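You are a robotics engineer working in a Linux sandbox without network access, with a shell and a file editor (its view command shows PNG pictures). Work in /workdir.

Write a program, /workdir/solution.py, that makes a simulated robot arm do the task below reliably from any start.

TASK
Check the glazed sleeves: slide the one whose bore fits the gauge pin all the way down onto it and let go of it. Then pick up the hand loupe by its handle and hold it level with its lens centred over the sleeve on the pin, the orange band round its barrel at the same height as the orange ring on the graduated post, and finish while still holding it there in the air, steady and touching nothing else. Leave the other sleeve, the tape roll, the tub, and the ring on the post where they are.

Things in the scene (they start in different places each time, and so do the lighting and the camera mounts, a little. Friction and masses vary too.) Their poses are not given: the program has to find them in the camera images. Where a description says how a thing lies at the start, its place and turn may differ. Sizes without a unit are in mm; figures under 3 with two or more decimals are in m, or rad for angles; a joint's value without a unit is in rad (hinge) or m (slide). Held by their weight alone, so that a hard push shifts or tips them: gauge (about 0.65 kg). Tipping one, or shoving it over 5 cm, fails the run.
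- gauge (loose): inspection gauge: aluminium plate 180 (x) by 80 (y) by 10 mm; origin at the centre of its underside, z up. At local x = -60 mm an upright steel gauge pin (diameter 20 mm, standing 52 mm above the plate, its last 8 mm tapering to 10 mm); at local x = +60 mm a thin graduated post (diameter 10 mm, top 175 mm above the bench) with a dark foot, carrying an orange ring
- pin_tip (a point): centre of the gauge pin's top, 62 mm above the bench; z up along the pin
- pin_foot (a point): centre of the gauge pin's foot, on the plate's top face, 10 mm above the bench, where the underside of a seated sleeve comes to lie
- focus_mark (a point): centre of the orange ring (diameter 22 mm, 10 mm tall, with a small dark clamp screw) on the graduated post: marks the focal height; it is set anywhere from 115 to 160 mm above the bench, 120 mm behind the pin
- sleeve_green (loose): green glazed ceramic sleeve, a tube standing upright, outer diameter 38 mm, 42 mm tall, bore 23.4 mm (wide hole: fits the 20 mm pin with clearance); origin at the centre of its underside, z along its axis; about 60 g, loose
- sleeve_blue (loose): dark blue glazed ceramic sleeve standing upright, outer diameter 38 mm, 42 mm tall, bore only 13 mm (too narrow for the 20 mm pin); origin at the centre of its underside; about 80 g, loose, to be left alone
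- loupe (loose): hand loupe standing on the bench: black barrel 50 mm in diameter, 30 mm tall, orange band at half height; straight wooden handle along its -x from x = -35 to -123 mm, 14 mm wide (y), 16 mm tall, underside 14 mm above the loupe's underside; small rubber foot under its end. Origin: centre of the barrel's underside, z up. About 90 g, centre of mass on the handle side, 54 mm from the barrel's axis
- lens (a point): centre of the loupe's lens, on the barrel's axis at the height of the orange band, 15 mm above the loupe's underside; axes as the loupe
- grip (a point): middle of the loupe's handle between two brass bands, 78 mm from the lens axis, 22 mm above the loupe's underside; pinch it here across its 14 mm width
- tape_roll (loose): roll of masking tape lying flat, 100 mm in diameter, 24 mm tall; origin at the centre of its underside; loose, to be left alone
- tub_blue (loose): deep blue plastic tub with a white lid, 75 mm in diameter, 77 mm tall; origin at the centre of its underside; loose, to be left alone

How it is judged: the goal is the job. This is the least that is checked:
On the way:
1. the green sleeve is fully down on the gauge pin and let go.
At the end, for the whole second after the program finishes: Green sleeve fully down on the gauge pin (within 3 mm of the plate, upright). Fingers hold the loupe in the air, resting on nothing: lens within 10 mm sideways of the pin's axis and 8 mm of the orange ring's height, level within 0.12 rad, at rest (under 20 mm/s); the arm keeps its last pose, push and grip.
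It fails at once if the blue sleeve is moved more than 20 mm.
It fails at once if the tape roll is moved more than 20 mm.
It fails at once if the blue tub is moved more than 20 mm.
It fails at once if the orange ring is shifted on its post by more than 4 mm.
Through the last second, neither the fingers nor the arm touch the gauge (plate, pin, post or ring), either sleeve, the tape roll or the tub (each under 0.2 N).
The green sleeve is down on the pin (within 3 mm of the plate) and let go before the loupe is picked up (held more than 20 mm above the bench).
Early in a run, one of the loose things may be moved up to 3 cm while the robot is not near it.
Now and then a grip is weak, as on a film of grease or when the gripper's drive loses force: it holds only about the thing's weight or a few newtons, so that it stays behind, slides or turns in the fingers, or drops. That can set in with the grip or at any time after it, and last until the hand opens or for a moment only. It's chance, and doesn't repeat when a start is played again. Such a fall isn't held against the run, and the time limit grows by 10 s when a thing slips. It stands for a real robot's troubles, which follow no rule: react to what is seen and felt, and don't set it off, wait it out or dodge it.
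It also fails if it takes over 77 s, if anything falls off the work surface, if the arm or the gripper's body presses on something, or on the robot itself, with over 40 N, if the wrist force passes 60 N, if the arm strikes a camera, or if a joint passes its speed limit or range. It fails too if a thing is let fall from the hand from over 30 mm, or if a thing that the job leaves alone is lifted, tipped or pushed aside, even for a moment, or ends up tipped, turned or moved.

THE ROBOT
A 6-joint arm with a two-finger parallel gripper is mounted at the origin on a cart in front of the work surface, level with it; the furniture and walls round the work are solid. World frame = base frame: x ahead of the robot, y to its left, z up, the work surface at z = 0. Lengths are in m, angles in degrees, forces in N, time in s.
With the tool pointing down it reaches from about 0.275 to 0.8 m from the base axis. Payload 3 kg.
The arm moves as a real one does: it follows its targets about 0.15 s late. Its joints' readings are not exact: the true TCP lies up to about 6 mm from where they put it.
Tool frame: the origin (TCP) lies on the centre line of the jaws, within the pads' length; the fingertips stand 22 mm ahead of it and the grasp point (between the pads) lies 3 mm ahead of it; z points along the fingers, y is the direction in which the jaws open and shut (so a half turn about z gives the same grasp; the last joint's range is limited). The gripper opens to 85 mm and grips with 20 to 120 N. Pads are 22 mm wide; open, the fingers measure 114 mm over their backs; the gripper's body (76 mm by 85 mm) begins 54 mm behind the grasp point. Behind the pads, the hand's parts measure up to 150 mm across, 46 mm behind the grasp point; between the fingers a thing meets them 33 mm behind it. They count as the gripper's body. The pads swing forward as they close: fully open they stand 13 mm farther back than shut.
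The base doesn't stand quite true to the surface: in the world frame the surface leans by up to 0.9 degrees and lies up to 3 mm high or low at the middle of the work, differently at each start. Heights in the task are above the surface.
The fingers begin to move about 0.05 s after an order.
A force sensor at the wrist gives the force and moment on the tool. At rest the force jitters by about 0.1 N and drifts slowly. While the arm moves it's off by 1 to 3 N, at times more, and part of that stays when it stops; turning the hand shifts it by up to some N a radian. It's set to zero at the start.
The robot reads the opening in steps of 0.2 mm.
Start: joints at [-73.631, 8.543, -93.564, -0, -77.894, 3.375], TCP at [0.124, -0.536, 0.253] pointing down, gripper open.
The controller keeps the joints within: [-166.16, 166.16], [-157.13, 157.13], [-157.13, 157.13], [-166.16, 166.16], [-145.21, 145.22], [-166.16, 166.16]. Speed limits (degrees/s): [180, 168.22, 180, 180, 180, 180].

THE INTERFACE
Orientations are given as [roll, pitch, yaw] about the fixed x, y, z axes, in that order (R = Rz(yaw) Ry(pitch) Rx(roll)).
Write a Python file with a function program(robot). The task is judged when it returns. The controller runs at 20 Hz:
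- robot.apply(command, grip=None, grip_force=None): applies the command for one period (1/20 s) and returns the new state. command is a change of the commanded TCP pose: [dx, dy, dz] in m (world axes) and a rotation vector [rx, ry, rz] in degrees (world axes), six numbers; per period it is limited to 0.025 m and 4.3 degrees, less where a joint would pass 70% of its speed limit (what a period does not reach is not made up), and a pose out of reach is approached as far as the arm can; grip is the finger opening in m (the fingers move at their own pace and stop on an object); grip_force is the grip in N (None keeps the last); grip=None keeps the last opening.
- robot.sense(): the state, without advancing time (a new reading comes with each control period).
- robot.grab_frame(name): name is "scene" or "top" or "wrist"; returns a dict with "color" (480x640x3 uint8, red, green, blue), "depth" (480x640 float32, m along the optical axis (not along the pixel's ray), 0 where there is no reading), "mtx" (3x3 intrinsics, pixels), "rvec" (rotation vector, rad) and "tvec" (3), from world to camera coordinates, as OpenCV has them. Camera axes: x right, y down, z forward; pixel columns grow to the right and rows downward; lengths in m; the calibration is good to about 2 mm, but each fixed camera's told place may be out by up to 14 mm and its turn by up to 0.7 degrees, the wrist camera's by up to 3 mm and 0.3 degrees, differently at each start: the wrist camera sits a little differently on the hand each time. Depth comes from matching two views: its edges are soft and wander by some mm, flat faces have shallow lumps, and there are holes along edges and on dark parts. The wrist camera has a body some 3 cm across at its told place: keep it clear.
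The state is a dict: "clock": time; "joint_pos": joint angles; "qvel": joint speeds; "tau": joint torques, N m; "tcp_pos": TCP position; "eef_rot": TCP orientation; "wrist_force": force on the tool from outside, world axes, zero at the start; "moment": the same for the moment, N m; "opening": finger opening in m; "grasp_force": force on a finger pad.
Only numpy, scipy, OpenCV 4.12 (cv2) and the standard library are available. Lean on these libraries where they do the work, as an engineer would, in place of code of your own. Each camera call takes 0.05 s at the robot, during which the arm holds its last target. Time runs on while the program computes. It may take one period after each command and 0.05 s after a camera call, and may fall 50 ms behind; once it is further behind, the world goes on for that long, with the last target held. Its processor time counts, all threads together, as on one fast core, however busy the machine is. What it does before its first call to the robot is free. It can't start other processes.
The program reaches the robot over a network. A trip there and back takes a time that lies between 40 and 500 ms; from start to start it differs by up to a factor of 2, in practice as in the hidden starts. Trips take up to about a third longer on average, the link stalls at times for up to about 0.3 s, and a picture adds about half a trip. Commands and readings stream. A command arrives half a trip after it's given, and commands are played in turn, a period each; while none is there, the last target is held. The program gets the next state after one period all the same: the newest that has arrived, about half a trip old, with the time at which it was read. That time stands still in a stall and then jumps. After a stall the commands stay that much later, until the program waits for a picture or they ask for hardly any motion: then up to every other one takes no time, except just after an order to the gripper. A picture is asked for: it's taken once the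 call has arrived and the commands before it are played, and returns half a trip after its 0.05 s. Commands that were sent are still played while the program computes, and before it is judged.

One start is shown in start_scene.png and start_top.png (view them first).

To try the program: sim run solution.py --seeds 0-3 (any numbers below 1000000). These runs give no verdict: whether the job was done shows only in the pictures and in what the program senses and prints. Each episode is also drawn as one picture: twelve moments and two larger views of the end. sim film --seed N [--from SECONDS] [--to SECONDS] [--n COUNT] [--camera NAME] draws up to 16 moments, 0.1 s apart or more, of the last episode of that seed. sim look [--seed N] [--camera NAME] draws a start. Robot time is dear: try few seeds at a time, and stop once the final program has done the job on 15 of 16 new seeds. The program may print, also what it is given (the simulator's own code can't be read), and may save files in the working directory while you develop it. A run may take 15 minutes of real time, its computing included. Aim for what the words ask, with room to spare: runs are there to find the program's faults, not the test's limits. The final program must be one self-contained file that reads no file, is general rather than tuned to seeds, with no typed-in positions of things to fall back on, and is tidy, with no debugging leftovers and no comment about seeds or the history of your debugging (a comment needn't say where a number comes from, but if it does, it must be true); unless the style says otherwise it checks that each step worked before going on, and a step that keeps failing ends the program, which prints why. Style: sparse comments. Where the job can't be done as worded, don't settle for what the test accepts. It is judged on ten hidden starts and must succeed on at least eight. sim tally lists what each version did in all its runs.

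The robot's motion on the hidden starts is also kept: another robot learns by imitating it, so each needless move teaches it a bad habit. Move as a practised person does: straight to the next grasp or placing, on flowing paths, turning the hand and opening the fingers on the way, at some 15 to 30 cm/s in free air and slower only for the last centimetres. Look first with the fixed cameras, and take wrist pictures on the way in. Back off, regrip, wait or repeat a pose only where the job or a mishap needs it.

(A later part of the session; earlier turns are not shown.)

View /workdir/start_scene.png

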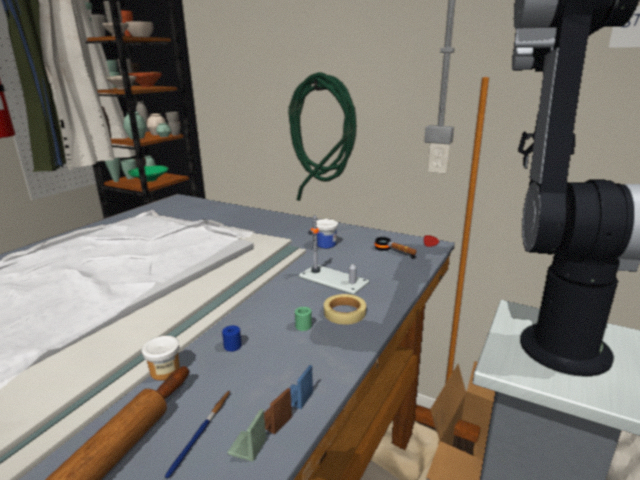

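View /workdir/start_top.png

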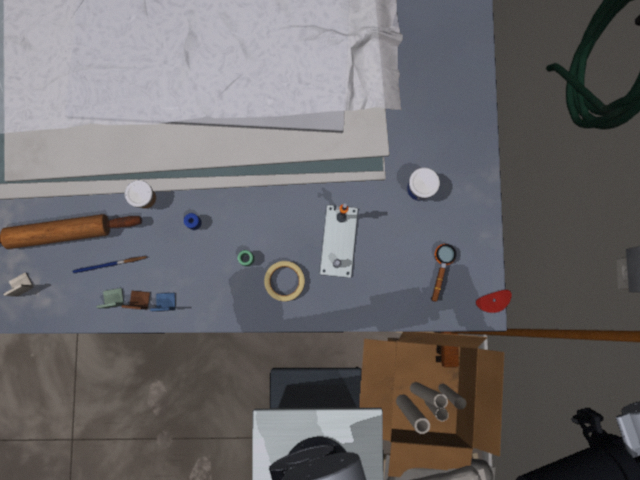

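View /workdir/pics/film_8_1.png

```bash
cd /workdir; python3 pv.py 563487 2 3 4 5 6 7 8 9 10; python3 lg.py 533355 8.5 19 2
```

View /workdir/m.png

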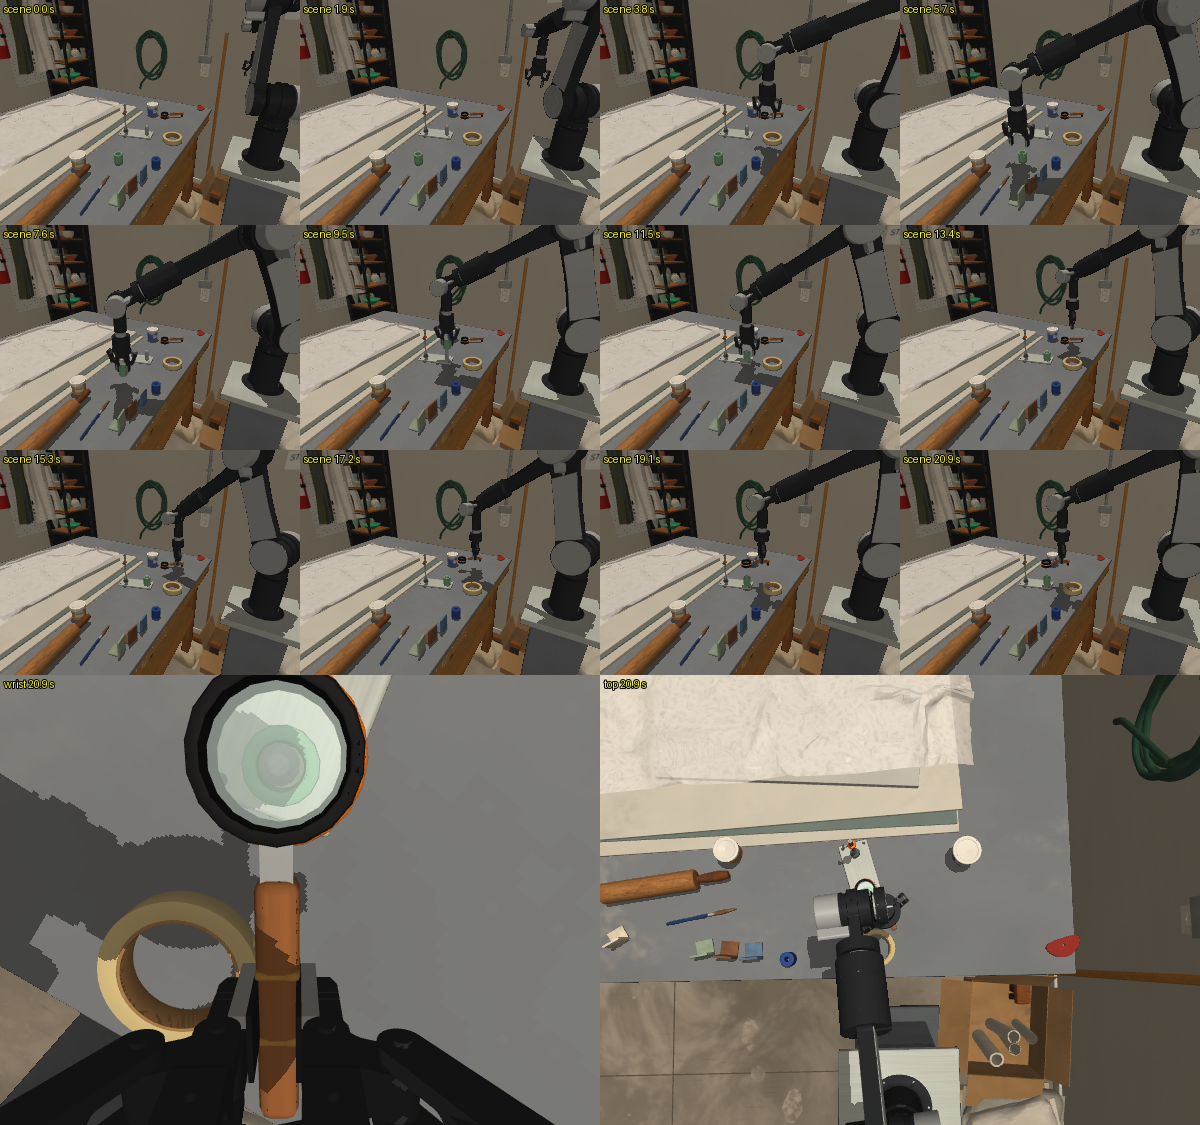

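```text
  PIC wrist
8.53 [536.1 142.2 128.2] [537.1 142.6 129.5] [178.8   0.1 -77. ] [-0.1  0.2 -0.7] 37.8 30.1 
8.62 [536.8 139.9 127.7] [536.7 142.5 129.2] [178.8   0.1 -77. ] [-0.   0.3 -0.6] 37.8 30.1 
8.72 [539.  132.4 126. ] [536.5 142.4 129. ] [178.7   0.1 -77. ] [-0.1  0.2 -0.6] 37.8 30.1 
8.82 [542.8 119.7 123.2] [536.3 142.3 128.8] [178.7   0.1 -76.9] [-0.2  0.5 -0.3] 37.8 30.1 
8.92 [547.3 104.8 119.9] [536.7 140.2 128.7] [178.7   0.1 -76.9] [-0.6  0.7 -0.7] 37.8 30.1 
9.03 [551.4  90.9 116.4] [538.2 133.9 128.6] [178.7   0.1 -76.9] [-0.2  0.3 -0.9] 37.8 30.1 
9.12 [554.3  81.1 112.2] [540.8 123.9 128.3] [178.7   0.1 -76.9] [-0.5  0.4  0.3] 37.8 30.1 
9.20 [555.5  76.8 106.9] [544.5 112.6 125.7] [178.8   0.1 -76.9] [0.6 0.6 0.4] 37.8 30.1 
9.32 [555.5  76.2 101. ] [548.2  95.5 118.9] [178.6   0.2 -77.1] [ 0.2 -0.  -0.8] 37.8 30.1 
9.42 [555.4  76.2  95. ] [550.6  83.9 112.9] [178.4   0.2 -77.1] [-0.1 -0.1 -0.9] 37.8 30.1 
9.51 [555.3  76.1  88.7] [552.5  77.9 108.2] [178.4   0.2 -77.2] [-0.1 -0.3 -0.6] 37.8 30.1 
9.62 [555.1  76.1  81.4] [554.8  75.8 103.2] [178.6   0.2 -77.1] [-0.2  0.  -0.2] 37.8 30.1 
9.72 [554.9  76.1  72.5] [556.8  76.1  99. ] [178.8   0.2 -77.1] [ 0.1  0.  -0.2] 37.8 30.1 
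9.82 [554.7  76.1  63.1] [558.3  76.3  93.5] [179.    0.2 -77. ] [0.6 0.2 0.3] 37.8 30.1 
9.92 [554.5  76.1  55.2] [557.3  76.1  86.3] [178.9   0.2 -77. ] [-0.1  0.2 -0.4] 37.8 30.1 
10.02 [554.4  76.1  49.6] [556.1  75.9  77.1] [178.8   0.2 -77. ] [ 0.1  0.5 -0.6] 37.8 30.1 
10.12 [554.3  76.1  46. ] [555.4  75.8  67.5] [178.8   0.2 -77. ] [ 0.2 -0.1 -0.2] 37.8 30.1 
10.22 [554.2  76.1  44.2] [554.8  75.7  58.8] [178.7   0.2 -77. ] [ 0.4 -0.4 -0.3] 37.8 30.1 
10.31 [554.2  76.1  43.6] [554.5  75.6  52.7] [178.7   0.2 -77. ] [ 0.6 -0.2 -0.6] 37.8 30.1 
10.42 [554.2  76.1  43.6] [554.3  75.5  47.9] [178.7   0.2 -77. ] [ 0.   0.2 -0.7] 37.8 30.1 {'grip': 0.062, 'grip_force': None}
10.53 [554.2  76.1  43.6] [554.3  75.5  45.4] [178.7   0.2 -77. ] [-0.   0.1 -0.5] 37.8 30.1 
  PIC wrist
10.98 [554.2  76.1  43.6] [554.5  75.6  44.4] [178.7   0.2 -77. ] [0.2 0.1 0. ] 62.0 0.0 
11.08 [554.2  76.1  44.4] [554.5  75.6  44.4] [178.7   0.2 -77. ] [0.1 0.2 0.3] 62.0 0.0 
11.18 [554.2  76.1  49.4] [554.5  75.6  44.4] [178.7   0.2 -77. ] [0.3 0.1 0. ] 62.0 0.0 
11.28 [554.2  76.1  60.4] [554.5  75.6  44.4] [178.7   0.2 -77. ] [0.2 0.2 0. ] 62.0 0.0 
11.38 [554.2  76.   75.5] [554.5  75.6  44.4] [178.7   0.2 -77. ] [0.4 0.1 0.1] 62.0 0.0 
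11.48 [554.   74.1  89.8] [553.7  75.4  44.9] [178.6   0.2 -77. ] [ 0.6  0.2 -0.8] 62.0 0.0 
11.57 [553.2  66.9  99.5] [550.7  74.9  50.3] [178.1   0.2 -77. ] [-0.1 -0.1 -1.1] 62.0 0.0 
11.68 [551.8  53.6 103.9] [549.4  74.6  66.8] [178.    0.2 -76.9] [-0.9 -0.7 -0.6] 62.0 0.0 
11.78 [550.   37.1 105.4] [551.6  75.   82.9] [178.4   0.2 -75.9] [0.2 0.8 0.5] 62.0 0.0 
11.88 [548.1  20.2 106.5] [552.6  71.5  95.5] [178.8   0.3 -73.4] [-0.9  0.9  0.8] 62.0 0.0 
11.97 [546.3   3.2 107.6] [553.9  62.7 103.3] [179.1   0.2 -69.2] [ 0.7 -0.5  0.2] 62.0 0.0 
12.07 [544.4 -13.8 108.7] [554.8  47.2 108.8] [179.5   0.1 -62.6] [ 1.3  1.1 -0.9] 62.0 0.0 
12.18 [542.6 -30.7 109.8] [552.4  30.5 110.1] [179.5   0.1 -55.7] [-0.4  0.7  0.4] 62.0 0.0 
12.27 [540.7 -47.7 110.9] [550.1  14.8 111. ] [179.5   0.2 -49.2] [ 0.3  1.2 -0.6] 62.0 0.0 
12.38 [538.9 -64.7 112. ] [547.8  -3.7 112.2] [179.6   0.2 -41.5] [ 0.1 -0.3 -0.2] 62.0 0.0 
12.47 [537.  -81.7 113.1] [546.  -20.6 113.4] [179.7   0.2 -34.5] [-0.4  0.2 -0.1] 62.0 0.0 
12.57 [535.2 -98.6 114.2] [544.4 -37.1 114.5] [179.7   0.2 -27.5] [0.6 0.7 0.7] 62.0 0.0 
12.68 [ 533.3 -115.6  115.3] [543.1 -54.3 115.7] [179.8   0.1 -20.4] [0.3 0.8 1.5] 62.0 0.0 
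12.78 [ 531.5 -132.6  116.4] [541.2 -71.7 116.3] [179.8   0.1 -13.1] [ 0.  -0.   1.1] 62.0 0.0 
12.88 [ 529.6 -149.6  117.5] [537.9 -90.5 116.3] [179.9   0.2  -5.3] [0.9 0.3 0.2] 62.0 0.0 
12.97 [ 527.8 -166.4  118.6] [ 534.3 -106.2  116.8] [179.9   0.4   1.3] [0.5 0.7 0.7] 62.0 0.0 
13.07 [ 526.2 -180.7  119.5] [ 533.  -122.   119.7] [179.9   0.3   7.9] [0.1 0.7 0.1] 62.0 0.0 
13.17 [ 525.3 -189.1  120. ] [ 531.9 -139.3  122.7] [180.    0.3  15.1] [0.2 1.5 1.3] 62.0 0.0 
13.28 [ 525.  -191.6  120.2] [ 529.8 -158.8  124.2] [-179.9    0.4   23.4] [ 0.8  1.4 -0. ] 62.0 0.0 
  PIC wrist
13.73 [ 525.  -191.9  120.1] [ 525.7 -191.7  124.5] [-179.4    0.6   36.7] [ 0.1  0.8 -0. ] 62.0 0.0 {'grip': 0.042, 'grip_force': None}
13.83 [ 524.1 -193.3  118.3] [ 525.4 -191.8  122.8] [-179.3    0.6   36.8] [ 0.5  0.6 -0.4] 62.0 0.0 
13.93 [ 521.1 -197.8  112.4] [ 525.2 -191.8  121.7] [-179.1    0.6   36.7] [-0.   0.9 -0.2] 60.5 0.0 
14.04 [ 516.2 -205.5  102.4] [ 524.9 -192.2  121. ] [-179.1    0.6   36.7] [0.2 0.7 0.2] 45.1 0.0 
14.13 [ 510.8 -214.    90.5] [ 524.1 -193.5  120.1] [-179.     0.7   36.7] [0.2 1.  0.1] 42.1 0.0 
14.22 [ 506.9 -220.    77.3] [ 523.9 -196.8  118.3] [-179.1    0.6   36.6] [0.3 0.6 1.1] 42.1 0.0 
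14.34 [ 505.2 -222.7   62.8] [ 520.1 -204.6  108. ] [-179.2    0.5   36.4] [-0.1  0.7  1. ] 42.1 0.0 
14.44 [ 504.9 -223.1   49.1] [ 513.7 -211.5   95.5] [-179.     0.6   36.2] [-0.4  1.  -0.5] 42.1 0.0 
14.53 [ 504.9 -223.1   39. ] [ 509.2 -217.3   83.1] [-179.     0.6   36. ] [-0.4  0.8 -0.1] 42.1 0.0 
14.63 [ 504.9 -223.1   33.1] [ 506.5 -221.1   68.8] [-179.     0.6   35.9] [0.  0.7 0.1] 42.1 0.0 
14.73 [ 504.9 -223.1   30.5] [ 505.4 -222.3   54.7] [-178.9    0.7   35.9] [-0.5  0.7 -0.1] 42.1 0.0 
14.84 [ 504.9 -223.1   29.8] [ 504.8 -222.9   42.4] [-179.     0.8   36. ] [0.1 0.9 0.1] 42.1 0.0 
14.94 [ 504.9 -223.1   29.8] [ 504.7 -223.    35.2] [-179.     0.8   36. ] [-0.3  0.4 -0.5] 42.1 0.0 {'grip': 0.0, 'grip_force': 80.0}
  PIC scene
15.38 [ 504.9 -223.1   29.8] [ 505.3 -223.6   30.9] [-179.1    0.8   36.1] [ 1.5  1.7 15.9] 12.1 80.4 
15.48 [ 504.9 -223.1   29.8] [ 505.3 -223.6   30.9] [-179.1    0.8   36.1] [ 1.7  2.6 16.3] 12.1 80.3 
15.53 [ 504.9 -223.1   30.6] [ 505.3 -223.6   30.9] [-179.1    0.8   36.1] [ 1.7  2.7 16.2] 12.1 80.3 
15.68 [ 504.9 -223.1   35.6] [ 505.3 -223.7   30.9] [-179.1    0.8   36.1] [ 1.7  2.8 16.3] 12.1 80.3 
15.78 [ 504.9 -223.1   46.5] [ 505.3 -223.6   30.9] [-179.1    0.8   36.1] [ 1.6  2.6 16.2] 12.1 80.3 
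15.86 [ 504.9 -223.1   59.2] [ 505.3 -223.6   30.9] [-179.1    0.8   36.1] [ 1.6  2.8 16.3] 12.1 80.3 
15.97 [ 504.9 -223.1   67.2] [ 505.3 -223.6   30.9] [-179.1    0.8   36.1] [ 2.1  2.4 12.2] 12.1 79.9 
16.07 [ 504.9 -223.1   69.6] [ 503.3 -222.9   34.2] [-178.8    1.    36.1] [-0.  -0.1 -2.2] 12.1 78.0 
  PIC wrist
16.54 [ 504.9 -222.9   69.8] [ 504.4 -223.4   69.5] [-179.1    0.8   36.1] [-0.1  0.6 -0.8] 12.1 78.0 
16.64 [ 504.8 -218.8   71.1] [ 504.4 -223.4   69.6] [-179.     0.9   36.1] [ 0.2  0.7 -0.9] 12.1 78.0 
16.74 [ 504.3 -205.5   75. ] [ 504.6 -223.5   69.8] [-179.     0.9   36.1] [ 0.1  0.8 -0.8] 12.1 78.0 
16.82 [ 503.4 -182.9   81.7] [ 504.6 -223.5   69.9] [-179.     0.9   36.1] [-0.2  0.5 -1. ] 12.1 78.0 
16.95 [ 502.4 -156.3   89.6] [ 505.5 -223.    72.4] [-179.2    0.8   35.9] [-0.7 -0.4 -1. ] 12.1 78.0 
17.04 [ 501.4 -129.5   97.5] [ 507.  -215.    76.9] [-179.4    0.6   35.7] [ 0.4 -0.9 -1. ] 12.1 78.0 
17.15 [ 500.4 -102.6  105.4] [ 505.2 -193.1   82.2] [-179.3    0.7   35.8] [ 0.7  0.9 -1.6] 12.1 78.0 
17.23 [499.4 -75.8 113.4] [ 504.4 -174.5   87.6] [-179.3    0.8   35.8] [ 0.1  0.6 -2.4] 12.1 78.0 
17.35 [498.3 -49.  121.3] [ 503.8 -141.6   97.9] [-179.4    0.8   35.9] [ 0.1 -0.  -2. ] 12.1 78.0 
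17.44 [497.3 -22.2 129.3] [ 503.1 -117.1  105.3] [-179.5    0.8   35.9] [-0.2  0.4 -0.7] 12.1 78.0 
17.53 [496.4   2.8 136.7] [502.3 -92.5 112.7] [-179.5    0.8   36. ] [ 0.8  1.7 -1. ] 12.1 78.0 
17.64 [495.7  20.6 141.9] [501.4 -64.8 121.1] [-179.6    0.8   36. ] [-0.7  0.4 -1.2] 12.1 78.0 
17.74 [495.4  28.3 144.2] [500.6 -38.8 128.8] [-179.6    0.8   36. ] [-0.3  2.1 -1. ] 12.1 78.0 
17.85 [495.4  29.5 144.6] [499.4 -11.4 136.9] [-179.7    0.8   36.1] [ 0.9  1.2 -0.6] 12.1 78.0 
  PIC wrist
18.27 [495.4  29.5 144.6] [494.1  27.9 144.2] [-179.4    1.1   36.1] [ 0.3  0.4 -0.8] 12.1 78.0 
18.39 [495.4  29.5 144.6] [494.4  28.3 144.5] [-179.3    1.1   36.1] [ 0.4  0.3 -1.1] 12.1 78.0 
18.48 [495.4  29.5 144.6] [495.1  28.6 145.1] [-179.4    1.    36.1] [-0.1  0.4 -0.8] 12.1 78.0 
18.59 [495.4  29.5 144.6] [495.4  28.9 145.4] [-179.4    0.9   36.1] [-0.1  0.6 -1. ] 12.1 78.0 
18.68 [495.4  29.5 144.6] [495.4  29.1 145.4] [-179.4    0.9   36.1] [ 0.1  0.5 -0.9] 12.1 78.0 
18.79 [495.4  29.5 144.6] [495.5  29.2 145.5] [-179.4    0.9   36.1] [-0.   0.4 -1. ] 12.1 78.0 
18.88 [495.4  29.5 144.6] [495.5  29.2 145.5] [-179.4    0.9   36.1] [ 0.1  0.4 -1. ] 12.1 78.0
```

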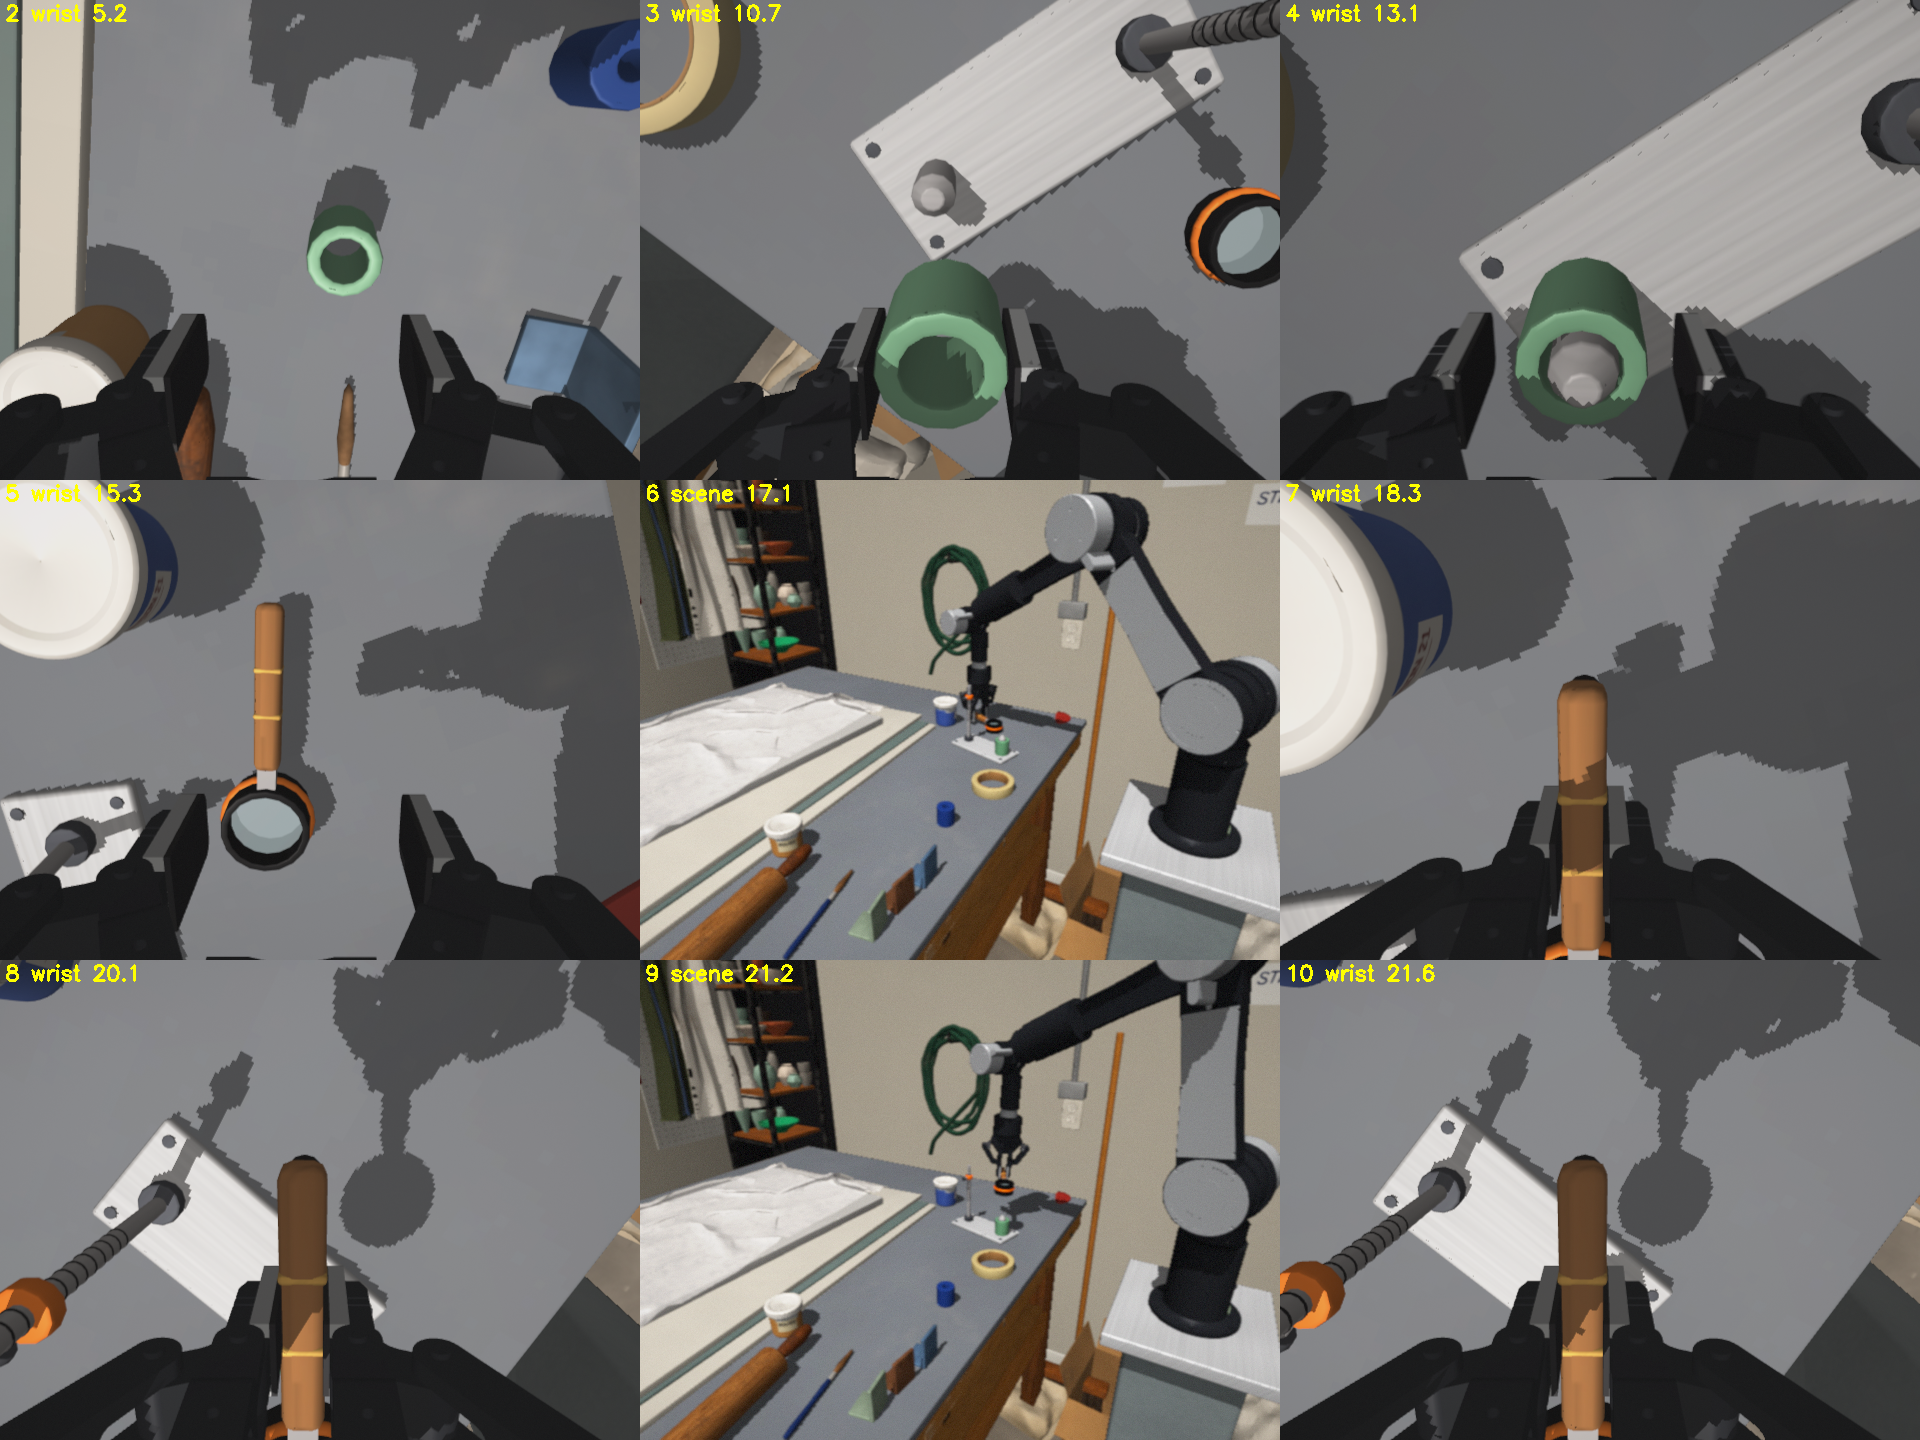

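```bash
cd /workdir; cp solution.py v1.py; python3 - <<'E'
s=open('solution.py').read()
def rep(a,b):
    global s
    assert s.count(a)==1,a
    s=s.replace(a,b)
def between(a,b,new):
    global s
    i=s.index(a);j=s.index(b,i) if b else len(s)
    s=s[:i]+new+s[j:]
rep("SLEEVE_FORCE, LOUPE_FORCE, LIGHT_FORCE = 30.0, 80.0, 20.0\nLOOK_HEIGHT = 0.125",
    "SLEEVE_FORCE, LOUPE_FORCE, LIGHT_FORCE = 30.0, 70.0, 20.0\nLOOK_HEIGHT = 0.125\nPAD_FRONT = 0.0105                    # the pads' side towards the wrist camera, as its depth shows it")
rep('''def angle_between(a, b):
    return np.degrees(np.arccos(np.clip(a @ b, -1, 1)))
''','''def tilt(T):
    return np.degrees(np.arccos(np.clip(T[2, 2], -1, 1)))


def pivot(point, pitch):
    return frame(point, 0, pitch) @ frame(-np.asarray(point))
''')
rep('''def grid(xs''','''def voxels(points, size):
    return points[np.unique(np.round(points / size), axis=0, return_index=True)[1]]


def grid(xs''')
between("class View:","        self.plane = self.fit_bench()",'''def camera_of(shot):
    T = np.eye(4)
    T[:3, :3], T[:3, 3] = cv2.Rodrigues(np.asarray(shot["rvec"], float))[0], np.ravel(shot["tvec"])
    return inv(T)


def unproject(shot, camera, step):
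    """Intrinsics, depth, pixel rays and points of every step-th pixel."""
    K = np.diag([1 / step, 1 / step, 1]) @ shot["mtx"]
    depth = shot["depth"][::step, ::step]
    v, u = np.indices(depth.shape, dtype=np.float32)
    rays = np.dstack([u, v, np.ones_like(u)]) @ (camera[:3, :3] @ inv(K)).T.astype(np.float32)
    return K, depth, rays, camera[:3, 3].astype(np.float32) + rays * depth[..., None]


def mount_error(shot, mount):
    """How far the open pads seem to be from their place in the tool frame."""
    _, depth, _, points = unproject(shot, mount, 1)
    p = points[(depth > 0) & (abs(points[..., 2] + 0.010) < 0.010)]
    x, y = p[:, 0], p[:, 1]
    faces = [y[(abs(x) < 0.007) & (abs(side * y - 0.043) < 0.008)] for side in (1, -1)]
    fronts = x[(abs(abs(y) - 0.0475) < 0.0025) & (x > 0)]
    if min(len(fronts), *map(len, faces)) < 50:
        return np.zeros(3)
    error = [np.median(fronts) - PAD_FRONT, np.mean([np.median(f) for f in faces]), 0]
    return np.clip(error, -0.004, 0.004)


class View:
    """A picture as points in the world, with the bench's plane and colour found in it."""

    def __init__(self, shot, camera, step=1):
        self.R, self.eye = camera[:3, :3].T, camera[:3, 3]
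        self.K, self.depth, self.rays, self.points = unproject(shot, camera, step)
        self.rgb = shot["color"][::step, ::step].astype(np.float32) + 4
        self.valid = self.depth > 0
''')
rep('raise Failure("the bench is not in view")','raise Mishap("the bench is not in view")')
rep("        seeds = seeds[np.unique(np.round(seeds[:, :2] / 0.006), axis=0, return_index=True)[1]]\n        spot, yaw, score = best(thin(seeds, 350)","        spot, yaw, score = best(thin(voxels(seeds, 0.006), 400)")
rep('''    bright = view.light > 1.25
''','''    bright = np.log(np.clip(view.light, 0.5, 1.5))
''')
rep("if score > 0.4 else None","if score > 0.15 else None")
between("def measure_loupe","# ---------------------------------------------------------------- motion",'''def measure_loupe(view, guess, mask=True, free=(0, 1, 2, 3, 4, 5)):
    """The loupe's pose near a guess that may be off in pitch; None if it doesn't fit what is seen."""
    wood = cv2.erode(view.wood.astype(np.uint8), np.ones((3, 3))) > 0
    handle = view.near(wood & mask, world(guess, (GRIP_X, 0, 0.022)), 0.065)
    handle = handle[abs(local(guess, handle)[:, 1]) < 0.007]
    if len(handle) < 30:
        return None
    side = local(guess, handle)[:, ::2].astype(np.float32)
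    dx, dz, _, _ = cv2.fitLine(side, cv2.DIST_WELSCH, 0.002, 1e-4, 1e-3).ravel()
    pose = guess @ pivot((GRIP_X, 0, 0.025), (np.degrees(np.arctan2(-dz, dx)) + 60) % 180 - 60)
    pose = pose @ frame((0, 0, np.median(local(pose, handle)[:, 2]) - 0.030))
    points = view.near((view.h > 0.012) & mask, world(pose, (-0.05, 0, 0.02)), 0.1)
    for reach in (0.008, 0.003):
        close = points[loupe_shape(local(pose, points)) < reach]
        if len(close) < 60:
            return None
        pose, share = fit(loupe_shape, close, pose, free)
    agree = np.mean(abs(loupe_shape(local(pose, handle))) < 0.002)
    return pose if share > 0.7 and agree > 0.7 else None


def sight(view, mask, point, radius):
    """Ray to the middle of the largest patch near a point, and the patch's area there."""
    count, labels, stats, centres = cv2.connectedComponentsWithStats(mask.astype(np.uint8))
    scale = view.K[0, 0] / (view.R[2] @ (point - view.eye))
    area = stats[1:, 4] * (norm(centres[1:] - view.project(point), axis=1) < radius * scale)
    if count < 2 or area.max() < 12:
        return None, 0.0
    pixels = np.argwhere(labels == 1 + np.argmax(area))[:, ::-1].astype(np.int32)
    hull = cv2.moments(cv2.convexHull(pixels))
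    if hull["m00"] < 4:
        return None, 0.0
    ray = np.array([hull["m10"], hull["m01"], hull["m00"]]) @ inv(view.K).T @ view.R
    return ray, hull["m00"] / scale ** 2


def sight_pin(view, gauge):
    """Where a side view puts the seated sleeve: the landmark that takes out that camera's error."""
    ray, area = sight(view, view.green, world(gauge, (0, 0, SEAT)), 0.07)
    return view.on_bench(view.at_height(ray, SEAT), heading(gauge)) if area > 0.0014 else None


def sight_ring(view, gauge):
    middle = world(gauge, (PIN_TO_POST, 0, 0.137))
    behind = view.depth > view.R[2] @ (middle - view.eye) + 0.12
    ray, area = sight(view, view.orange & ~behind, middle, 0.035)
    if ray is None:
        return None
    gap = world(gauge, (PIN_TO_POST, 0, 0)) - view.eye
    height = np.linalg.lstsq(np.c_[ray, -gauge[:3, 2]], gap, rcond=None)[0][1]
    return height if 0.108 < height < 0.167 else None


''')
rep("LENS_Z, GRIP_X","SEAT = PLATE_TOP + SLEEVE_HALF        # height of the seated sleeve's centre\nLENS_Z, GRIP_X")
between("class Arm:",None,'''class Arm:
    def __init__(self, robot):
        self.robot = robot
        self.state = robot.sense()
        self.target = frame(self.state["tcp_pos"], *self.state["eef_rot"][::-1])
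        self.opening, self.force = self.state["opening"], LIGHT_FORCE
        self.order = {}
        self.load = None   # the held thing's shape
        self.held = None   # its pose in the tool frame

    def step(self, target):
        turn = Rotation.from_matrix(target[:3, :3] @ self.target[:3, :3].T).as_rotvec(degrees=True)
        self.state = self.robot.apply(np.r_[target[:3, 3] - self.target[:3, 3], turn], **self.order)
        self.target, self.order = target, {}

    def wait(self, seconds, done=lambda: False):
        for _ in range(round(seconds / DT)):
            if done():
                return True
            self.step(self.target)
        return done()

    def dropped(self):
        return self.load is not None and self.state["opening"] < self.opening - 0.005

    def firm(self):
        return self.state["grasp_force"] > 0.5 * self.force

    def move(self, *legs, limit=15.0):
        """Flow through (frame, speed) legs; stops early and raises on a push or a lost load."""
        poses, times = [to_pose(self.target)], [0.0]
        for target, speed in legs:
            poses.append(to_pose(target))
            d = poses[-1] - poses[-2]
            times.append(times[-1] + max(norm(d[:3]) / speed, norm(d[3:]) / TURN_RATE, 1e-3))
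        window = np.hanning(11)[1:-1]
        clock = np.arange(-4, times[-1] / DT + 5) * DT
        path = np.array([np.interp(clock, times, p) for p in np.transpose(poses)]).T
        path = convolve1d(path, window / window.sum(), axis=0, mode="nearest")
        pressed = norm(self.state["wrist_force"]) + 8
        for i in range(1, len(path)):
            self.step(to_frame(path[i]))
            if norm(self.state["wrist_force"]) > (max(limit, pressed) if i < 25 else limit):
                for back in range(1, 9):
                    self.step(to_frame(path[max(i - back, 0)]))
                raise Mishap("met something on the way")
            if self.dropped():
                for ahead in (0.8, 1.4, 1.8, 2.0):
                    self.step(to_frame(path[i] + ahead * (path[i] - path[i - 1])))
                raise Mishap("it slipped out of the fingers")

    def open(self, opening):
        """The order goes out with the next command."""
        self.load, self.opening, self.order = None, opening, {"grip": opening}

    def await_open(self):
        if not self.wait(2.5, lambda: self.state["opening"] > self.opening - 0.012):
            raise Failure("the fingers don't open")

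    def close(self, force):
        self.force, self.order = force, {"grip": 0.0, "grip_force": force}
        self.step(self.target)

    def await_grip(self, shape, pose, width):
        def shut():
            return self.state["opening"] < width + 0.004

        for _ in range(3):
            self.wait(2.0, shut)
            firm = self.wait(0.6, self.firm)
            if abs(self.state["opening"] - width) > 0.004:
                raise Mishap("the fingers missed it")
            if firm:
                self.load, self.held, self.opening = shape, inv(self.target) @ pose, self.state["opening"]
                return
            print("The grip is weak: gripping again")
            self.open(width + 0.024)
            self.await_open()
            self.close(self.force)
        raise Mishap("the grip stays weak")


class Job:
    def __init__(self, robot):
        self.robot = robot
        self.arm = Arm(robot)
        self.ring = self.landmark = None

    # ------------------------------------------------------------ looking

    def fixed_view(self, name):
        shot = self.robot.grab_frame(name)
        return View(shot, camera_of(shot))

    def wrist_view(self):
        """A wrist picture; its .hand is where the hand was when it was taken."""
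        shot = self.robot.grab_frame("wrist")
        hand = camera_of(shot) @ inv(self.told_mount)
        view = View(shot, hand @ self.mount, step=2)
        view.hand = hand
        return view

    def survey(self):
        shot = self.robot.grab_frame("wrist")
        self.told_mount = inv(self.arm.target) @ camera_of(shot)
        self.mount = frame(-mount_error(shot, self.told_mount)) @ self.told_mount
        for _ in range(3):
            view = self.bench = self.fixed_view("top")
            found = {"gauge": spot_gauge(view), "green sleeve": spot_sleeve(view), "loupe": spot_loupe(view)}
            missing = [name for name, pose in found.items() if pose is None]
            if not missing:
                break
        else:
            raise Failure("can't find the " + ", ".join(missing))
        self.gauge, self.sleeve, self.loupe = found.values()
        self.doubt = 0.025   # how far off the gauge may be until the wrist camera has seen it
        self.sleeve_home = self.loupe_home = None
        p = view.points[(view.h > 0.015) & (view.h < 0.2)]
        self.clutter = voxels(p[(p[:, 0] > 0.275) & (norm(p[:, :2], axis=1) < 0.85)], 0.012)
        self.forget(lambda q: box(q, (-0.03, 0.15), 0.04, (0, 0.2)), self.gauge)
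        self.forget(sleeve_shape, self.sleeve)

    def forget(self, shape, pose):
        self.clutter = self.clutter[shape(local(pose, self.clutter)) > 0.012]

    def note_clutter(self, view):
        """Drop the obstacle points that a wrist picture sees through and add those it shows."""
        uv = view.project(self.clutter)[None].astype(np.float32)
        seen = cv2.remap(view.depth, uv, None, cv2.INTER_NEAREST)[0]
        kept = self.clutter[seen < (self.clutter - view.eye) @ view.R[2] - 0.005]
        even = cv2.morphologyEx(view.depth, cv2.MORPH_GRADIENT, np.ones((3, 3))) < 0.006
        p = voxels(view.points[even & (view.h > 0.015)], 0.008)
        self.clutter = np.vstack([kept, p[hand_shape(local(view.hand, p), self.arm.opening) > 0.015]])

    def find(self, spot, name):
        """Look for a thing that isn't where it was: from here, then with the arm out of the way."""
        self.arm.move((raised(self.arm.target, self.lift_to(LOOK_HEIGHT)), NEAR))
        for aside in (False, True):
            if aside:
                a = np.radians(bearing(self.arm.target) + (45 if bearing(self.arm.target) > 0 else -45))
                self.travel(frame((0.4 * np.cos(a), 0.4 * np.sin(a), 0.25), np.degrees(a)) @ DOWN)
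            for camera in ("top", "scene") if aside else ("wrist", "top", "scene"):
                pose = spot(self.wrist_view() if camera == "wrist" else self.fixed_view(camera))
                if pose is not None:
                    return pose
        raise Failure(f"can't find the {name} again")

    # ------------------------------------------------------------ planning

    def clearance(self, hand, seating=False):
        """Least gap between the hand with its load and the things on the bench."""
        radius = 0.028 + (0 if seating else self.doubt)
        tall = [circle(radius, z, PIN_TO_POST, 12) for z in np.linspace(0.03, POST_TOP, 8)]
        tall += [] if seating else [circle(SLEEVE_R, z, count=8) for z in (0.035, PIN_TOP)]
        p = local(hand, np.vstack([self.clutter, world(self.gauge, np.vstack(tall))]))
        p = p[norm(p, axis=1) < 0.22]
        gap = hand_shape(p, SLEEVE_OPEN if seating else self.arm.opening)
        if self.arm.load and not seating:
            gap = np.minimum(gap, self.arm.load(local(self.arm.held, p)))
        return gap.min(initial=0.1)

    def choose(self, hands, clearance=None):
        """Of several hand poses, the one with least turning that leaves room."""
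        now = to_pose(self.arm.target)[3]
        hands = sorted(filter(reachable, hands), key=lambda T: abs(to_pose(T)[3] - now))
        best, least = None, np.inf
        for hand in hands:
            turn = abs(to_pose(hand)[3] - now)
            if turn < least:
                cost = turn + 0.4 * max(0, 28 - 1000 * (clearance or self.clearance)(hand)) ** 2
                if cost < least:
                    best, least = hand, cost
        if best is None:
            raise Failure("it is out of reach")
        return best

    def headings(self):
        return heading(self.arm.target) + np.arange(-180, 180, 10)

    def lift_to(self, height):
        return max(0.0, height - self.bench.height(self.arm.target[:3, 3]))

    def travel(self, goal, lift=0.0, then=()):
        """Rise by lift, take the shortest clear arc to goal and flow on into further legs."""
        start = raised(self.arm.target, lift)
        a, b = to_pose(start), to_pose(goal)
        side = np.cross(b[:3] - a[:3], (0, 0, 1))
        side /= max(norm(side), 1e-6)
        need = min(0.025, self.clearance(start) - 0.003, self.clearance(goal) - 0.003)
        t = np.linspace(0, 1, 11)[1:, None]
        bulges = [(up, out) for up in (0, 0.025, 0.05, 0.09, 0.14) for out in (0, 0.04, -0.04, 0.08, -0.08)]
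        best, room = None, -np.inf
        for up, out in sorted(bulges, key=norm):
            arc = a + t * (b - a) + 4 * t * (1 - t) * np.r_[out * side + (0, 0, up), 0, 0, 0]
            if norm(arc[:-1, :2], axis=1).min() < min(0.33, norm(a[:2]) - 0.005, norm(b[:2]) - 0.005):
                continue
            arc = [to_frame(pose) for pose in arc]
            gap = min(self.clearance(hand) for hand in arc)
            if gap > room:
                best, room = arc, gap
            if gap >= need:
                break
        if room < min(need, 0.005):
            raise Failure("there is no clear path")
        self.arm.move((start, NEAR), *[(hand, FAST) for hand in best], *then)

    def descend(self, hand, rise):
        self.arm.move((raised(hand, rise), NEAR), (raised(hand, 0.015), 0.13), (hand, SLOW), limit=10)

    # ------------------------------------------------------------ the sleeve

    def sleeve_grasp(self, centre, yaw, pitch=0.0):
        over = self.bench.on_bench(centre, yaw, self.bench.height(centre))
        return over @ frame(pitch=pitch) @ frame((0, 0, SLEEVE_TCP)) @ DOWN

    def seated(self):
        x, y, z = local(self.gauge, self.sleeve[:3, 3])
        return np.hypot(x, y) < 0.005 + self.doubt and abs(z - SEAT) < 0.002 and tilt(self.sleeve) < 6

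    def look_at_sleeve(self):
        self.arm.open(SLEEVE_OPEN)
        self.forget(sleeve_shape, self.sleeve)
        hand = self.choose([self.sleeve_grasp(self.sleeve[:3, 3], yaw) for yaw in self.headings()])
        self.travel(raised(hand, LOOK_HEIGHT - self.bench.height(hand[:3, 3])), self.lift_to(0.1))
        for _ in range(8):
            view = self.bench = self.wrist_view()
            guess = spot_sleeve(view)
            sleeve = None if guess is None else measure_sleeve(view, guess)
            if sleeve is None:
                raise Mishap("the sleeve isn't where it was")
            rolling = tilt(sleeve) > 10 and norm(sleeve[:3, 3] - self.sleeve[:3, 3]) > 0.0015
            self.sleeve = sleeve
            if not rolling:
                break
        else:
            raise Mishap("the sleeve is still rolling")
        self.note_clutter(view)
        self.forget(sleeve_shape, sleeve)
        if self.sleeve_home is None:
            self.sleeve_home = view.on_bench(sleeve[:3, 3], 0, SLEEVE_HALF)[:3, 3]
        if self.doubt and abs(view.height(sleeve[:3, 3]) - SEAT) < 0.003:
            self.fix_gauge(view)

    def fix_gauge(self, view):
        gauge = measure_gauge(view, self.gauge)
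        if gauge is None:
            return False
        self.gauge, self.doubt = gauge, 0.0
        self.forget(pin_shape, gauge)
        return True

    def pick_sleeve(self):
        """A fallen sleeve is taken with the hand leaning half way towards its axis."""
        centre, axis, lean = self.sleeve[:3, 3], self.sleeve[:3, 2], tilt(self.sleeve)
        if lean < 10:
            hands = [self.sleeve_grasp(centre, yaw) for yaw in self.headings()]
        else:
            yaw = np.degrees(np.arctan2(axis[1], axis[0]))
            ends = [(yaw, lean / 2), (yaw + 180, -lean / 2)]
            ends += [(y, -np.sign(p) * (90 - lean / 2)) for y, p in ends if lean > 84]
            hands = [self.sleeve_grasp(centre, y, p) for y, p in ends]
            hands = [T for T in hands if abs(wrap(heading(T) - bearing(T))) < 120]
        self.descend(self.choose(hands), 0.055)
        self.arm.close(SLEEVE_FORCE)
        self.arm.await_grip(sleeve_shape, self.sleeve, 2 * SLEEVE_R)

    def sleeve_lean(self):
        """The hand pitch that brings the held sleeve upright."""
        return np.degrees(np.arctan(self.arm.held[0, 2] / self.arm.held[2, 2]))

    def stand_sleeve(self):
        """Stand the sleeve where it first was, to take it again with the hand upright."""
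        arm = self.arm
        hands = [self.sleeve_grasp(self.sleeve_home, yaw, np.clip(self.sleeve_lean(), -48, 48))
                 for yaw in self.headings()]
        hand = self.choose([T for T in hands if abs(wrap(heading(T) - bearing(T))) < 120])
        hand = frame(self.sleeve_home - world(hand, arm.held[:3, 3]) + (0, 0, 0.0015)) @ hand
        self.travel(raised(hand, 0.05), self.lift_to(0.1), [(raised(hand, 0.015), NEAR), (hand, 0.03)])
        arm.wait(0.2)
        self.sleeve = frame(self.sleeve_home)
        arm.open(SLEEVE_OPEN)
        arm.await_open()

    def look_at_pin(self):
        """Stop short of the pin, where the camera sees it past the sleeve in the hand."""
        arm = self.arm

        def short_of(seat):
            return raised(seat, 0.086) @ frame((-0.052, 0, 0))

        seats = [self.sleeve_grasp(world(self.gauge, (0, 0, SEAT)), yaw) for yaw in self.headings()]
        seat = self.choose(seats, lambda T: min(self.clearance(T, seating=True), self.clearance(short_of(T))))
        look, lift = short_of(seat), self.lift_to(0.09)
        for back in (0.0, 0.03):
            self.travel(look @ frame((-back, 0, -2 * back)), lift)
            view, lift = self.wrist_view(), 0.0
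            sleeve = measure_sleeve(view, view.hand @ arm.held)
            if sleeve is None or norm(local(view.hand, sleeve[:3, 3])) > 0.05:
                raise Mishap("can't see the sleeve in the hand")
            self.bench, arm.held = view, inv(view.hand) @ sleeve
            if self.fix_gauge(view):
                return
        raise Mishap("can't see the pin")

    def slide_on(self):
        arm, gauge = self.arm, self.gauge
        centre = world(gauge, (0, 0, SEAT + 0.0003))
        hand = self.sleeve_grasp(centre, heading(arm.target), self.sleeve_lean())
        hand = frame(centre - world(hand, arm.held[:3, 3])) @ hand
        legs = [(0.068, 0.12), (0.042, 0.04), (0.010, 0.09), (0.0, 0.04)]
        arm.move(*[(frame(h * gauge[:3, 2]) @ hand, speed) for h, speed in legs], limit=10)
        held = arm.held
        arm.open(SLEEVE_OPEN)
        arm.wait(0.2)
        view = self.bench = self.wrist_view()
        self.sleeve = hand @ held
        sleeve = measure_sleeve(view, self.sleeve)
        arm.await_open()
        if sleeve is None:
            raise Mishap("can't see the sleeve on the pin")
        self.sleeve, self.gauge = sleeve, view.on_bench(gauge[:3, 3], heading(gauge))
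        if not self.seated():
            raise Mishap("the sleeve isn't down on the pin")

    def fit_sleeve(self):
        arm = self.arm
        for _ in range(TRIES):
            try:
                if not arm.load:
                    self.look_at_sleeve()
                    if self.seated():
                        return
                    self.pick_sleeve()
                if abs(self.sleeve_lean()) < 15:
                    self.look_at_pin()
                if abs(self.sleeve_lean()) < 15:
                    return self.slide_on()
                self.stand_sleeve()
            except Mishap as why:
                print("Sleeve:", why)
                arm.wait(0.3)
                if not arm.load or arm.dropped():
                    arm.open(SLEEVE_OPEN)
                    arm.await_open()
                    self.sleeve = self.find(spot_sleeve, "green sleeve")
        raise Failure("the sleeve can't be got onto the pin")

    # ------------------------------------------------------------ the loupe

    def loupe_grasp(self):
        """Lens towards the camera unless that takes much more turning."""
        now = to_pose(self.arm.target)[3]
        hands = [(self.loupe @ frame((GRIP_X, 0, LOUPE_TCP), flip) @ DOWN, flip / 4) for flip in (0, 180)]
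        hands = [(abs(to_pose(hand)[3] - now) + extra, hand) for hand, extra in hands if reachable(hand)]
        if not hands:
            raise Failure("the loupe is out of reach")
        return min(hands, key=lambda h: h[0])[1]

    def look_at_loupe(self):
        self.loupe = self.bench.on_bench(self.loupe[:3, 3], heading(self.loupe), self.bench.height(self.loupe[:3, 3]))
        look = frame(0.03 * self.loupe[:3, 0]) @ raised(self.loupe_grasp(), LOOK_HEIGHT - LOUPE_TCP)
        self.travel(look, self.lift_to(0.105))
        view = self.bench = self.wrist_view()
        guess = spot_loupe(view)
        loupe = None if guess is None else measure_loupe(view, guess)
        if loupe is None or tilt(loupe) > 40 or view.height(loupe[:3, 3]) < -0.006:
            raise Mishap("can't see it standing where it was")
        self.note_clutter(view)
        self.forget(loupe_shape, loupe)
        standing = view.on_bench(loupe[:3, 3], heading(loupe))
        self.loupe = standing if tilt(inv(standing) @ loupe) < 3 and view.height(loupe[:3, 3]) < 0.003 else loupe
        if self.loupe_home is None:
            self.loupe_home = standing

    def read_post(self):
        """Reads the ring's height; later pictures tell if a mishap has shifted the gauge."""
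        view = self.fixed_view("scene")
        seen = sight_pin(view, self.gauge)
        if seen is None:
            return
        if self.ring is None:
            self.ring, self.landmark = sight_ring(view, seen), seen[:2, 3]
        elif norm(seen[:2, 3] - self.landmark) > 0.004:
            self.gauge = frame((*(seen[:2, 3] - self.landmark), 0)) @ self.gauge
            self.landmark = seen[:2, 3]

    def pick_loupe(self):
        arm = self.arm
        arm.open(LOUPE_OPEN)
        self.descend(self.loupe_grasp(), 0.05)
        arm.close(LOUPE_FORCE)
        self.read_post()
        arm.await_grip(loupe_shape, self.loupe, 0.014)
        arm.move((raised(arm.target, 0.04), NEAR))
        turn, shift = self.check_loupe()
        if turn > 2.5 or shift > 0.004:
            raise Mishap("it gave way in the fingers")

    def check_loupe(self):
        """Measures the loupe in the hand; returns how far it has turned and its grip has shifted."""
        arm = self.arm
        view = self.wrist_view()
        p = local(view.hand, view.points)
        loupe = measure_loupe(view, view.hand @ arm.held, (p[..., 0] > 0.022) | (abs(p[..., 1]) < 0.0045), (0, 1, 2, 4))
        before = arm.held
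        if loupe is None:
            arm.held = before @ pivot((GRIP_X, 0, 0.025), max(0, 50 - tilt(DOWN @ before)))
            raise Mishap("it has swung out of sight in the fingers")
        arm.held = inv(view.hand) @ loupe
        if not arm.firm():
            raise Mishap("the grip has gone weak")
        change, grip = inv(before) @ arm.held, np.array([GRIP_X, 0, 0.022])
        return tilt(change), norm((world(change, grip) - grip)[::2])

    def over_pin(self, yaw):
        return self.gauge @ frame((0, 0, self.ring - LENS_Z), yaw) @ inv(self.arm.held)

    def hold_loupe(self, after_mishap):
        arm = self.arm
        for _ in range(3):
            if self.ring is None:
                self.read_post()
        if self.ring is None:
            self.put_loupe_back()
            raise Failure("can't see the sleeve on the pin and the ring from the side")
        now = heading(inv(self.gauge) @ arm.target @ arm.held)
        self.travel(self.choose([self.over_pin(now + turn) for turn in range(-180, 180, 10)]))
        if after_mishap:
            self.read_post()
        for _ in range(3):
            turn, shift = self.check_loupe()
            if tilt(DOWN @ arm.held) > 12:
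                break
            loupe = inv(self.gauge) @ arm.target @ arm.held
            if norm(world(loupe, (0, 0, LENS_Z)) - (0, 0, self.ring)) > 0.0025 or tilt(loupe) > 2:
                arm.move((self.over_pin(heading(loupe)), SLOW))
            elif turn < 0.8 and shift < 0.0015:
                return
        raise Mishap("it gave way in the fingers")

    def put_loupe_back(self):
        """Set the barrel's edge down first and let the bench turn the handle level."""
        arm = self.arm
        dip = tilt(DOWN @ arm.held)
        pinch = local(arm.held, np.zeros(3))
        level = self.loupe_home @ frame(yaw=0 if arm.held[0, 0] > 0 else 180) @ DOWN

        def hand_at(angle):
            hand = level.copy()
            hand[:3, 3] = world(self.loupe_home @ pivot((0.025, 0, 0), angle), pinch + (0, 0, 0.001))
            return hand

        if norm(hand_at(dip)[:2, 3] - arm.target[:2, 3]) > 0.04:
            above = raised(hand_at(dip), 0.04)
            self.travel(above, max(0, world(self.gauge, (0, 0, 0.08))[2] - (arm.target @ arm.held)[2, 3]))
        arm.force, arm.order = LIGHT_FORCE, {"grip_force": LIGHT_FORCE}
        arm.move(*[(hand_at(angle), 0.05) for angle in np.linspace(dip, 0, 6)], limit=20)
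        arm.wait(0.2)
        self.loupe = self.loupe_home
        arm.open(SLEEVE_OPEN)
        arm.await_open()

    def present_loupe(self):
        arm = self.arm
        for attempt in range(TRIES):
            try:
                self.look_at_loupe()
                self.pick_loupe()
                return self.hold_loupe(attempt > 0)
            except Mishap as why:
                print("Loupe:", why)
            arm.wait(0.2)
            if arm.load and not arm.dropped():
                try:
                    self.put_loupe_back()
                    continue
                except Mishap as why:
                    print("Loupe, setting it down:", why)
            arm.open(SLEEVE_OPEN)
            arm.await_open()
            self.loupe = self.find(spot_loupe, "loupe")
        raise Failure("the loupe can't be held over the pin")

    def run(self):
        self.survey()
        self.fit_sleeve()
        self.present_loupe()


def program(robot):
    try:
        Job(robot).run()
        print("Done")
    except (Failure, Mishap) as why:
        print("Stopped:", why)
''')
open('solution.py','w').write(s)
E
cat > a.py <<'E'
from u import *
import time,sys
from solution import *
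def show(T): return None if T is None else (np.round(T[:3,3]*1e3,1),round(float(heading(T)),1),T[:3,2])
for k in ('533355','563487'):
    F,L,J=pickle.load(open(f'd/r{k}.pk','rb'))
    V=lambda i,st=1:View(F[i],camera_of(F[i]),st)
    print(mount_error(F[0],J['mount']))
    v=V(1);print(show(spot_gauge(v)),show(spot_loupe(v)),show(spot_sleeve(v)))
    v=V(5,2);print(show(measure_loupe(v,spot_loupe(v))))
    for i in (6,9):
        v=V(i);seen=sight_pin(v,J['gauge']);print(show(seen),sight(v,v.green,world(J['gauge'],(0,0,SEAT)),.07)[1],sight_ring(v,seen),show(spot_sleeve(v)),show(spot_loupe(v)))
    for i in (7,8,10):
        v=V(i,2);hand=camera_of(F[i])@inv(J['mount']);p=local(hand,v.points)
        held=inv(frame((GRIP_X,0,LOUPE_TCP),0 if k[1]=='3' else 180)@DOWN)
        t=time.time();print(show(inv(hand)@measure_loupe(v,hand@held,(p[...,0]>.022)|(abs(p[...,1])<.0045),(0,1,2,4))),time.time()-t)
    o=v.points[v.orange&(v.h>.1)&(norm(v.points[...,:2]-world(J['gauge'],(.12,0,0))[:2],axis=-1)<.02)]
    if len(o): print('ring by wrist',np.percentile(v.height(o),[5,25,50,75,95]))
E
python3 a.py
```

```text
[-0.0002 -0.0014  0.    ]
(array([547.6,  93.3,  -3.2]), 14.4, array([ 0.0196, -0.0072,  0.9998])) (array([ 561.6, -162.6,   -5.3]), 36.6, array([ 0.0196, -0.0072,  0.9998])) (array([544.9, 351.2,  17.7]), -0.0, array([ 0.0196, -0.0072,  0.9998]))
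(array([ 567.3, -177. ,   -2.5]), 36.1, array([ 0.0243, -0.0135,  0.9996]))
(array([566.3,  73.4, -12. ]), 15.0, array([ 0.0097, -0.0067,  0.9999])) 0.0016046179963566266 0.12793738711476088 (array([557.3,  80.5,  19.6]), 0.0, array([ 0.0097, -0.0067,  0.9999])) None
(array([565.9,  74.2, -12.5]), 15.0, array([ 0.0134, -0.0075,  0.9999])) 0.0015039593028582405 0.12881985630598555 (array([558.2,  79.8,  17.6]), 0.0, array([ 0.0134, -0.0075,  0.9999])) None
(array([78.2, -1.1, 32.6]), 0.0, array([ 0.002,  0.   , -1.   ])) 0.03155636787414551
(array([78.2, -1.3, 32.5]), -0.0, array([ 0.0004,  0.    , -1.    ])) 0.029696226119995117
(array([78.3, -1.2, 32.5]), 0.0, array([ 0.,  0., -1.])) 0.036243438720703125
[-0.0012  0.0007  0.    ]
(array([ 488.4, -100.6,    5.9]), -15.6, array([-0.0073, -0.016 ,  0.9998])) (array([ 567.1, -277.1,    3.7]), 157.2, array([-0.0073, -0.016 ,  0.9998])) (array([568.7, 343.2,  32.6]), 0.0, array([-0.0073, -0.016 ,  0.9998]))
(array([ 561.1, -247.1,   -6. ]), 156.7, array([ 0.0122, -0.0077,  0.9999]))
(array([ 473.8, -101.9,  -21.6]), -15.6, array([-0.0099, -0.0245,  0.9997])) 0.0016034589672595794 0.14065363124169408 (array([466.6, -88.7,   7.7]), -0.0, array([-0.0099, -0.0245,  0.9997])) None
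(array([472.1, -99.5, -19.8]), -15.6, array([-0.0033, -0.0202,  0.9998])) 0.0016541326140804239 0.13921012373770209 (array([467.2, -89.4,   8.3]), 0.0, array([-0.0033, -0.0202,  0.9998])) None
(array([-79.1,   0.2,  32.5]), 180.0, array([ 0.0026,  0.    , -1.    ])) 0.031195878982543945
(array([-79. ,   0.3,  32.4]), 180.0, array([ 0.0042,  0.    , -1.    ])) 0.027912139892578125
(array([-79.2,   0.4,  32.4]), 180.0, array([ 0.0033,  0.    , -1.    ])) 0.025342702865600586
ring by wrist [0.1368 0.1425 0.1457 0.1467 0.1475]
```

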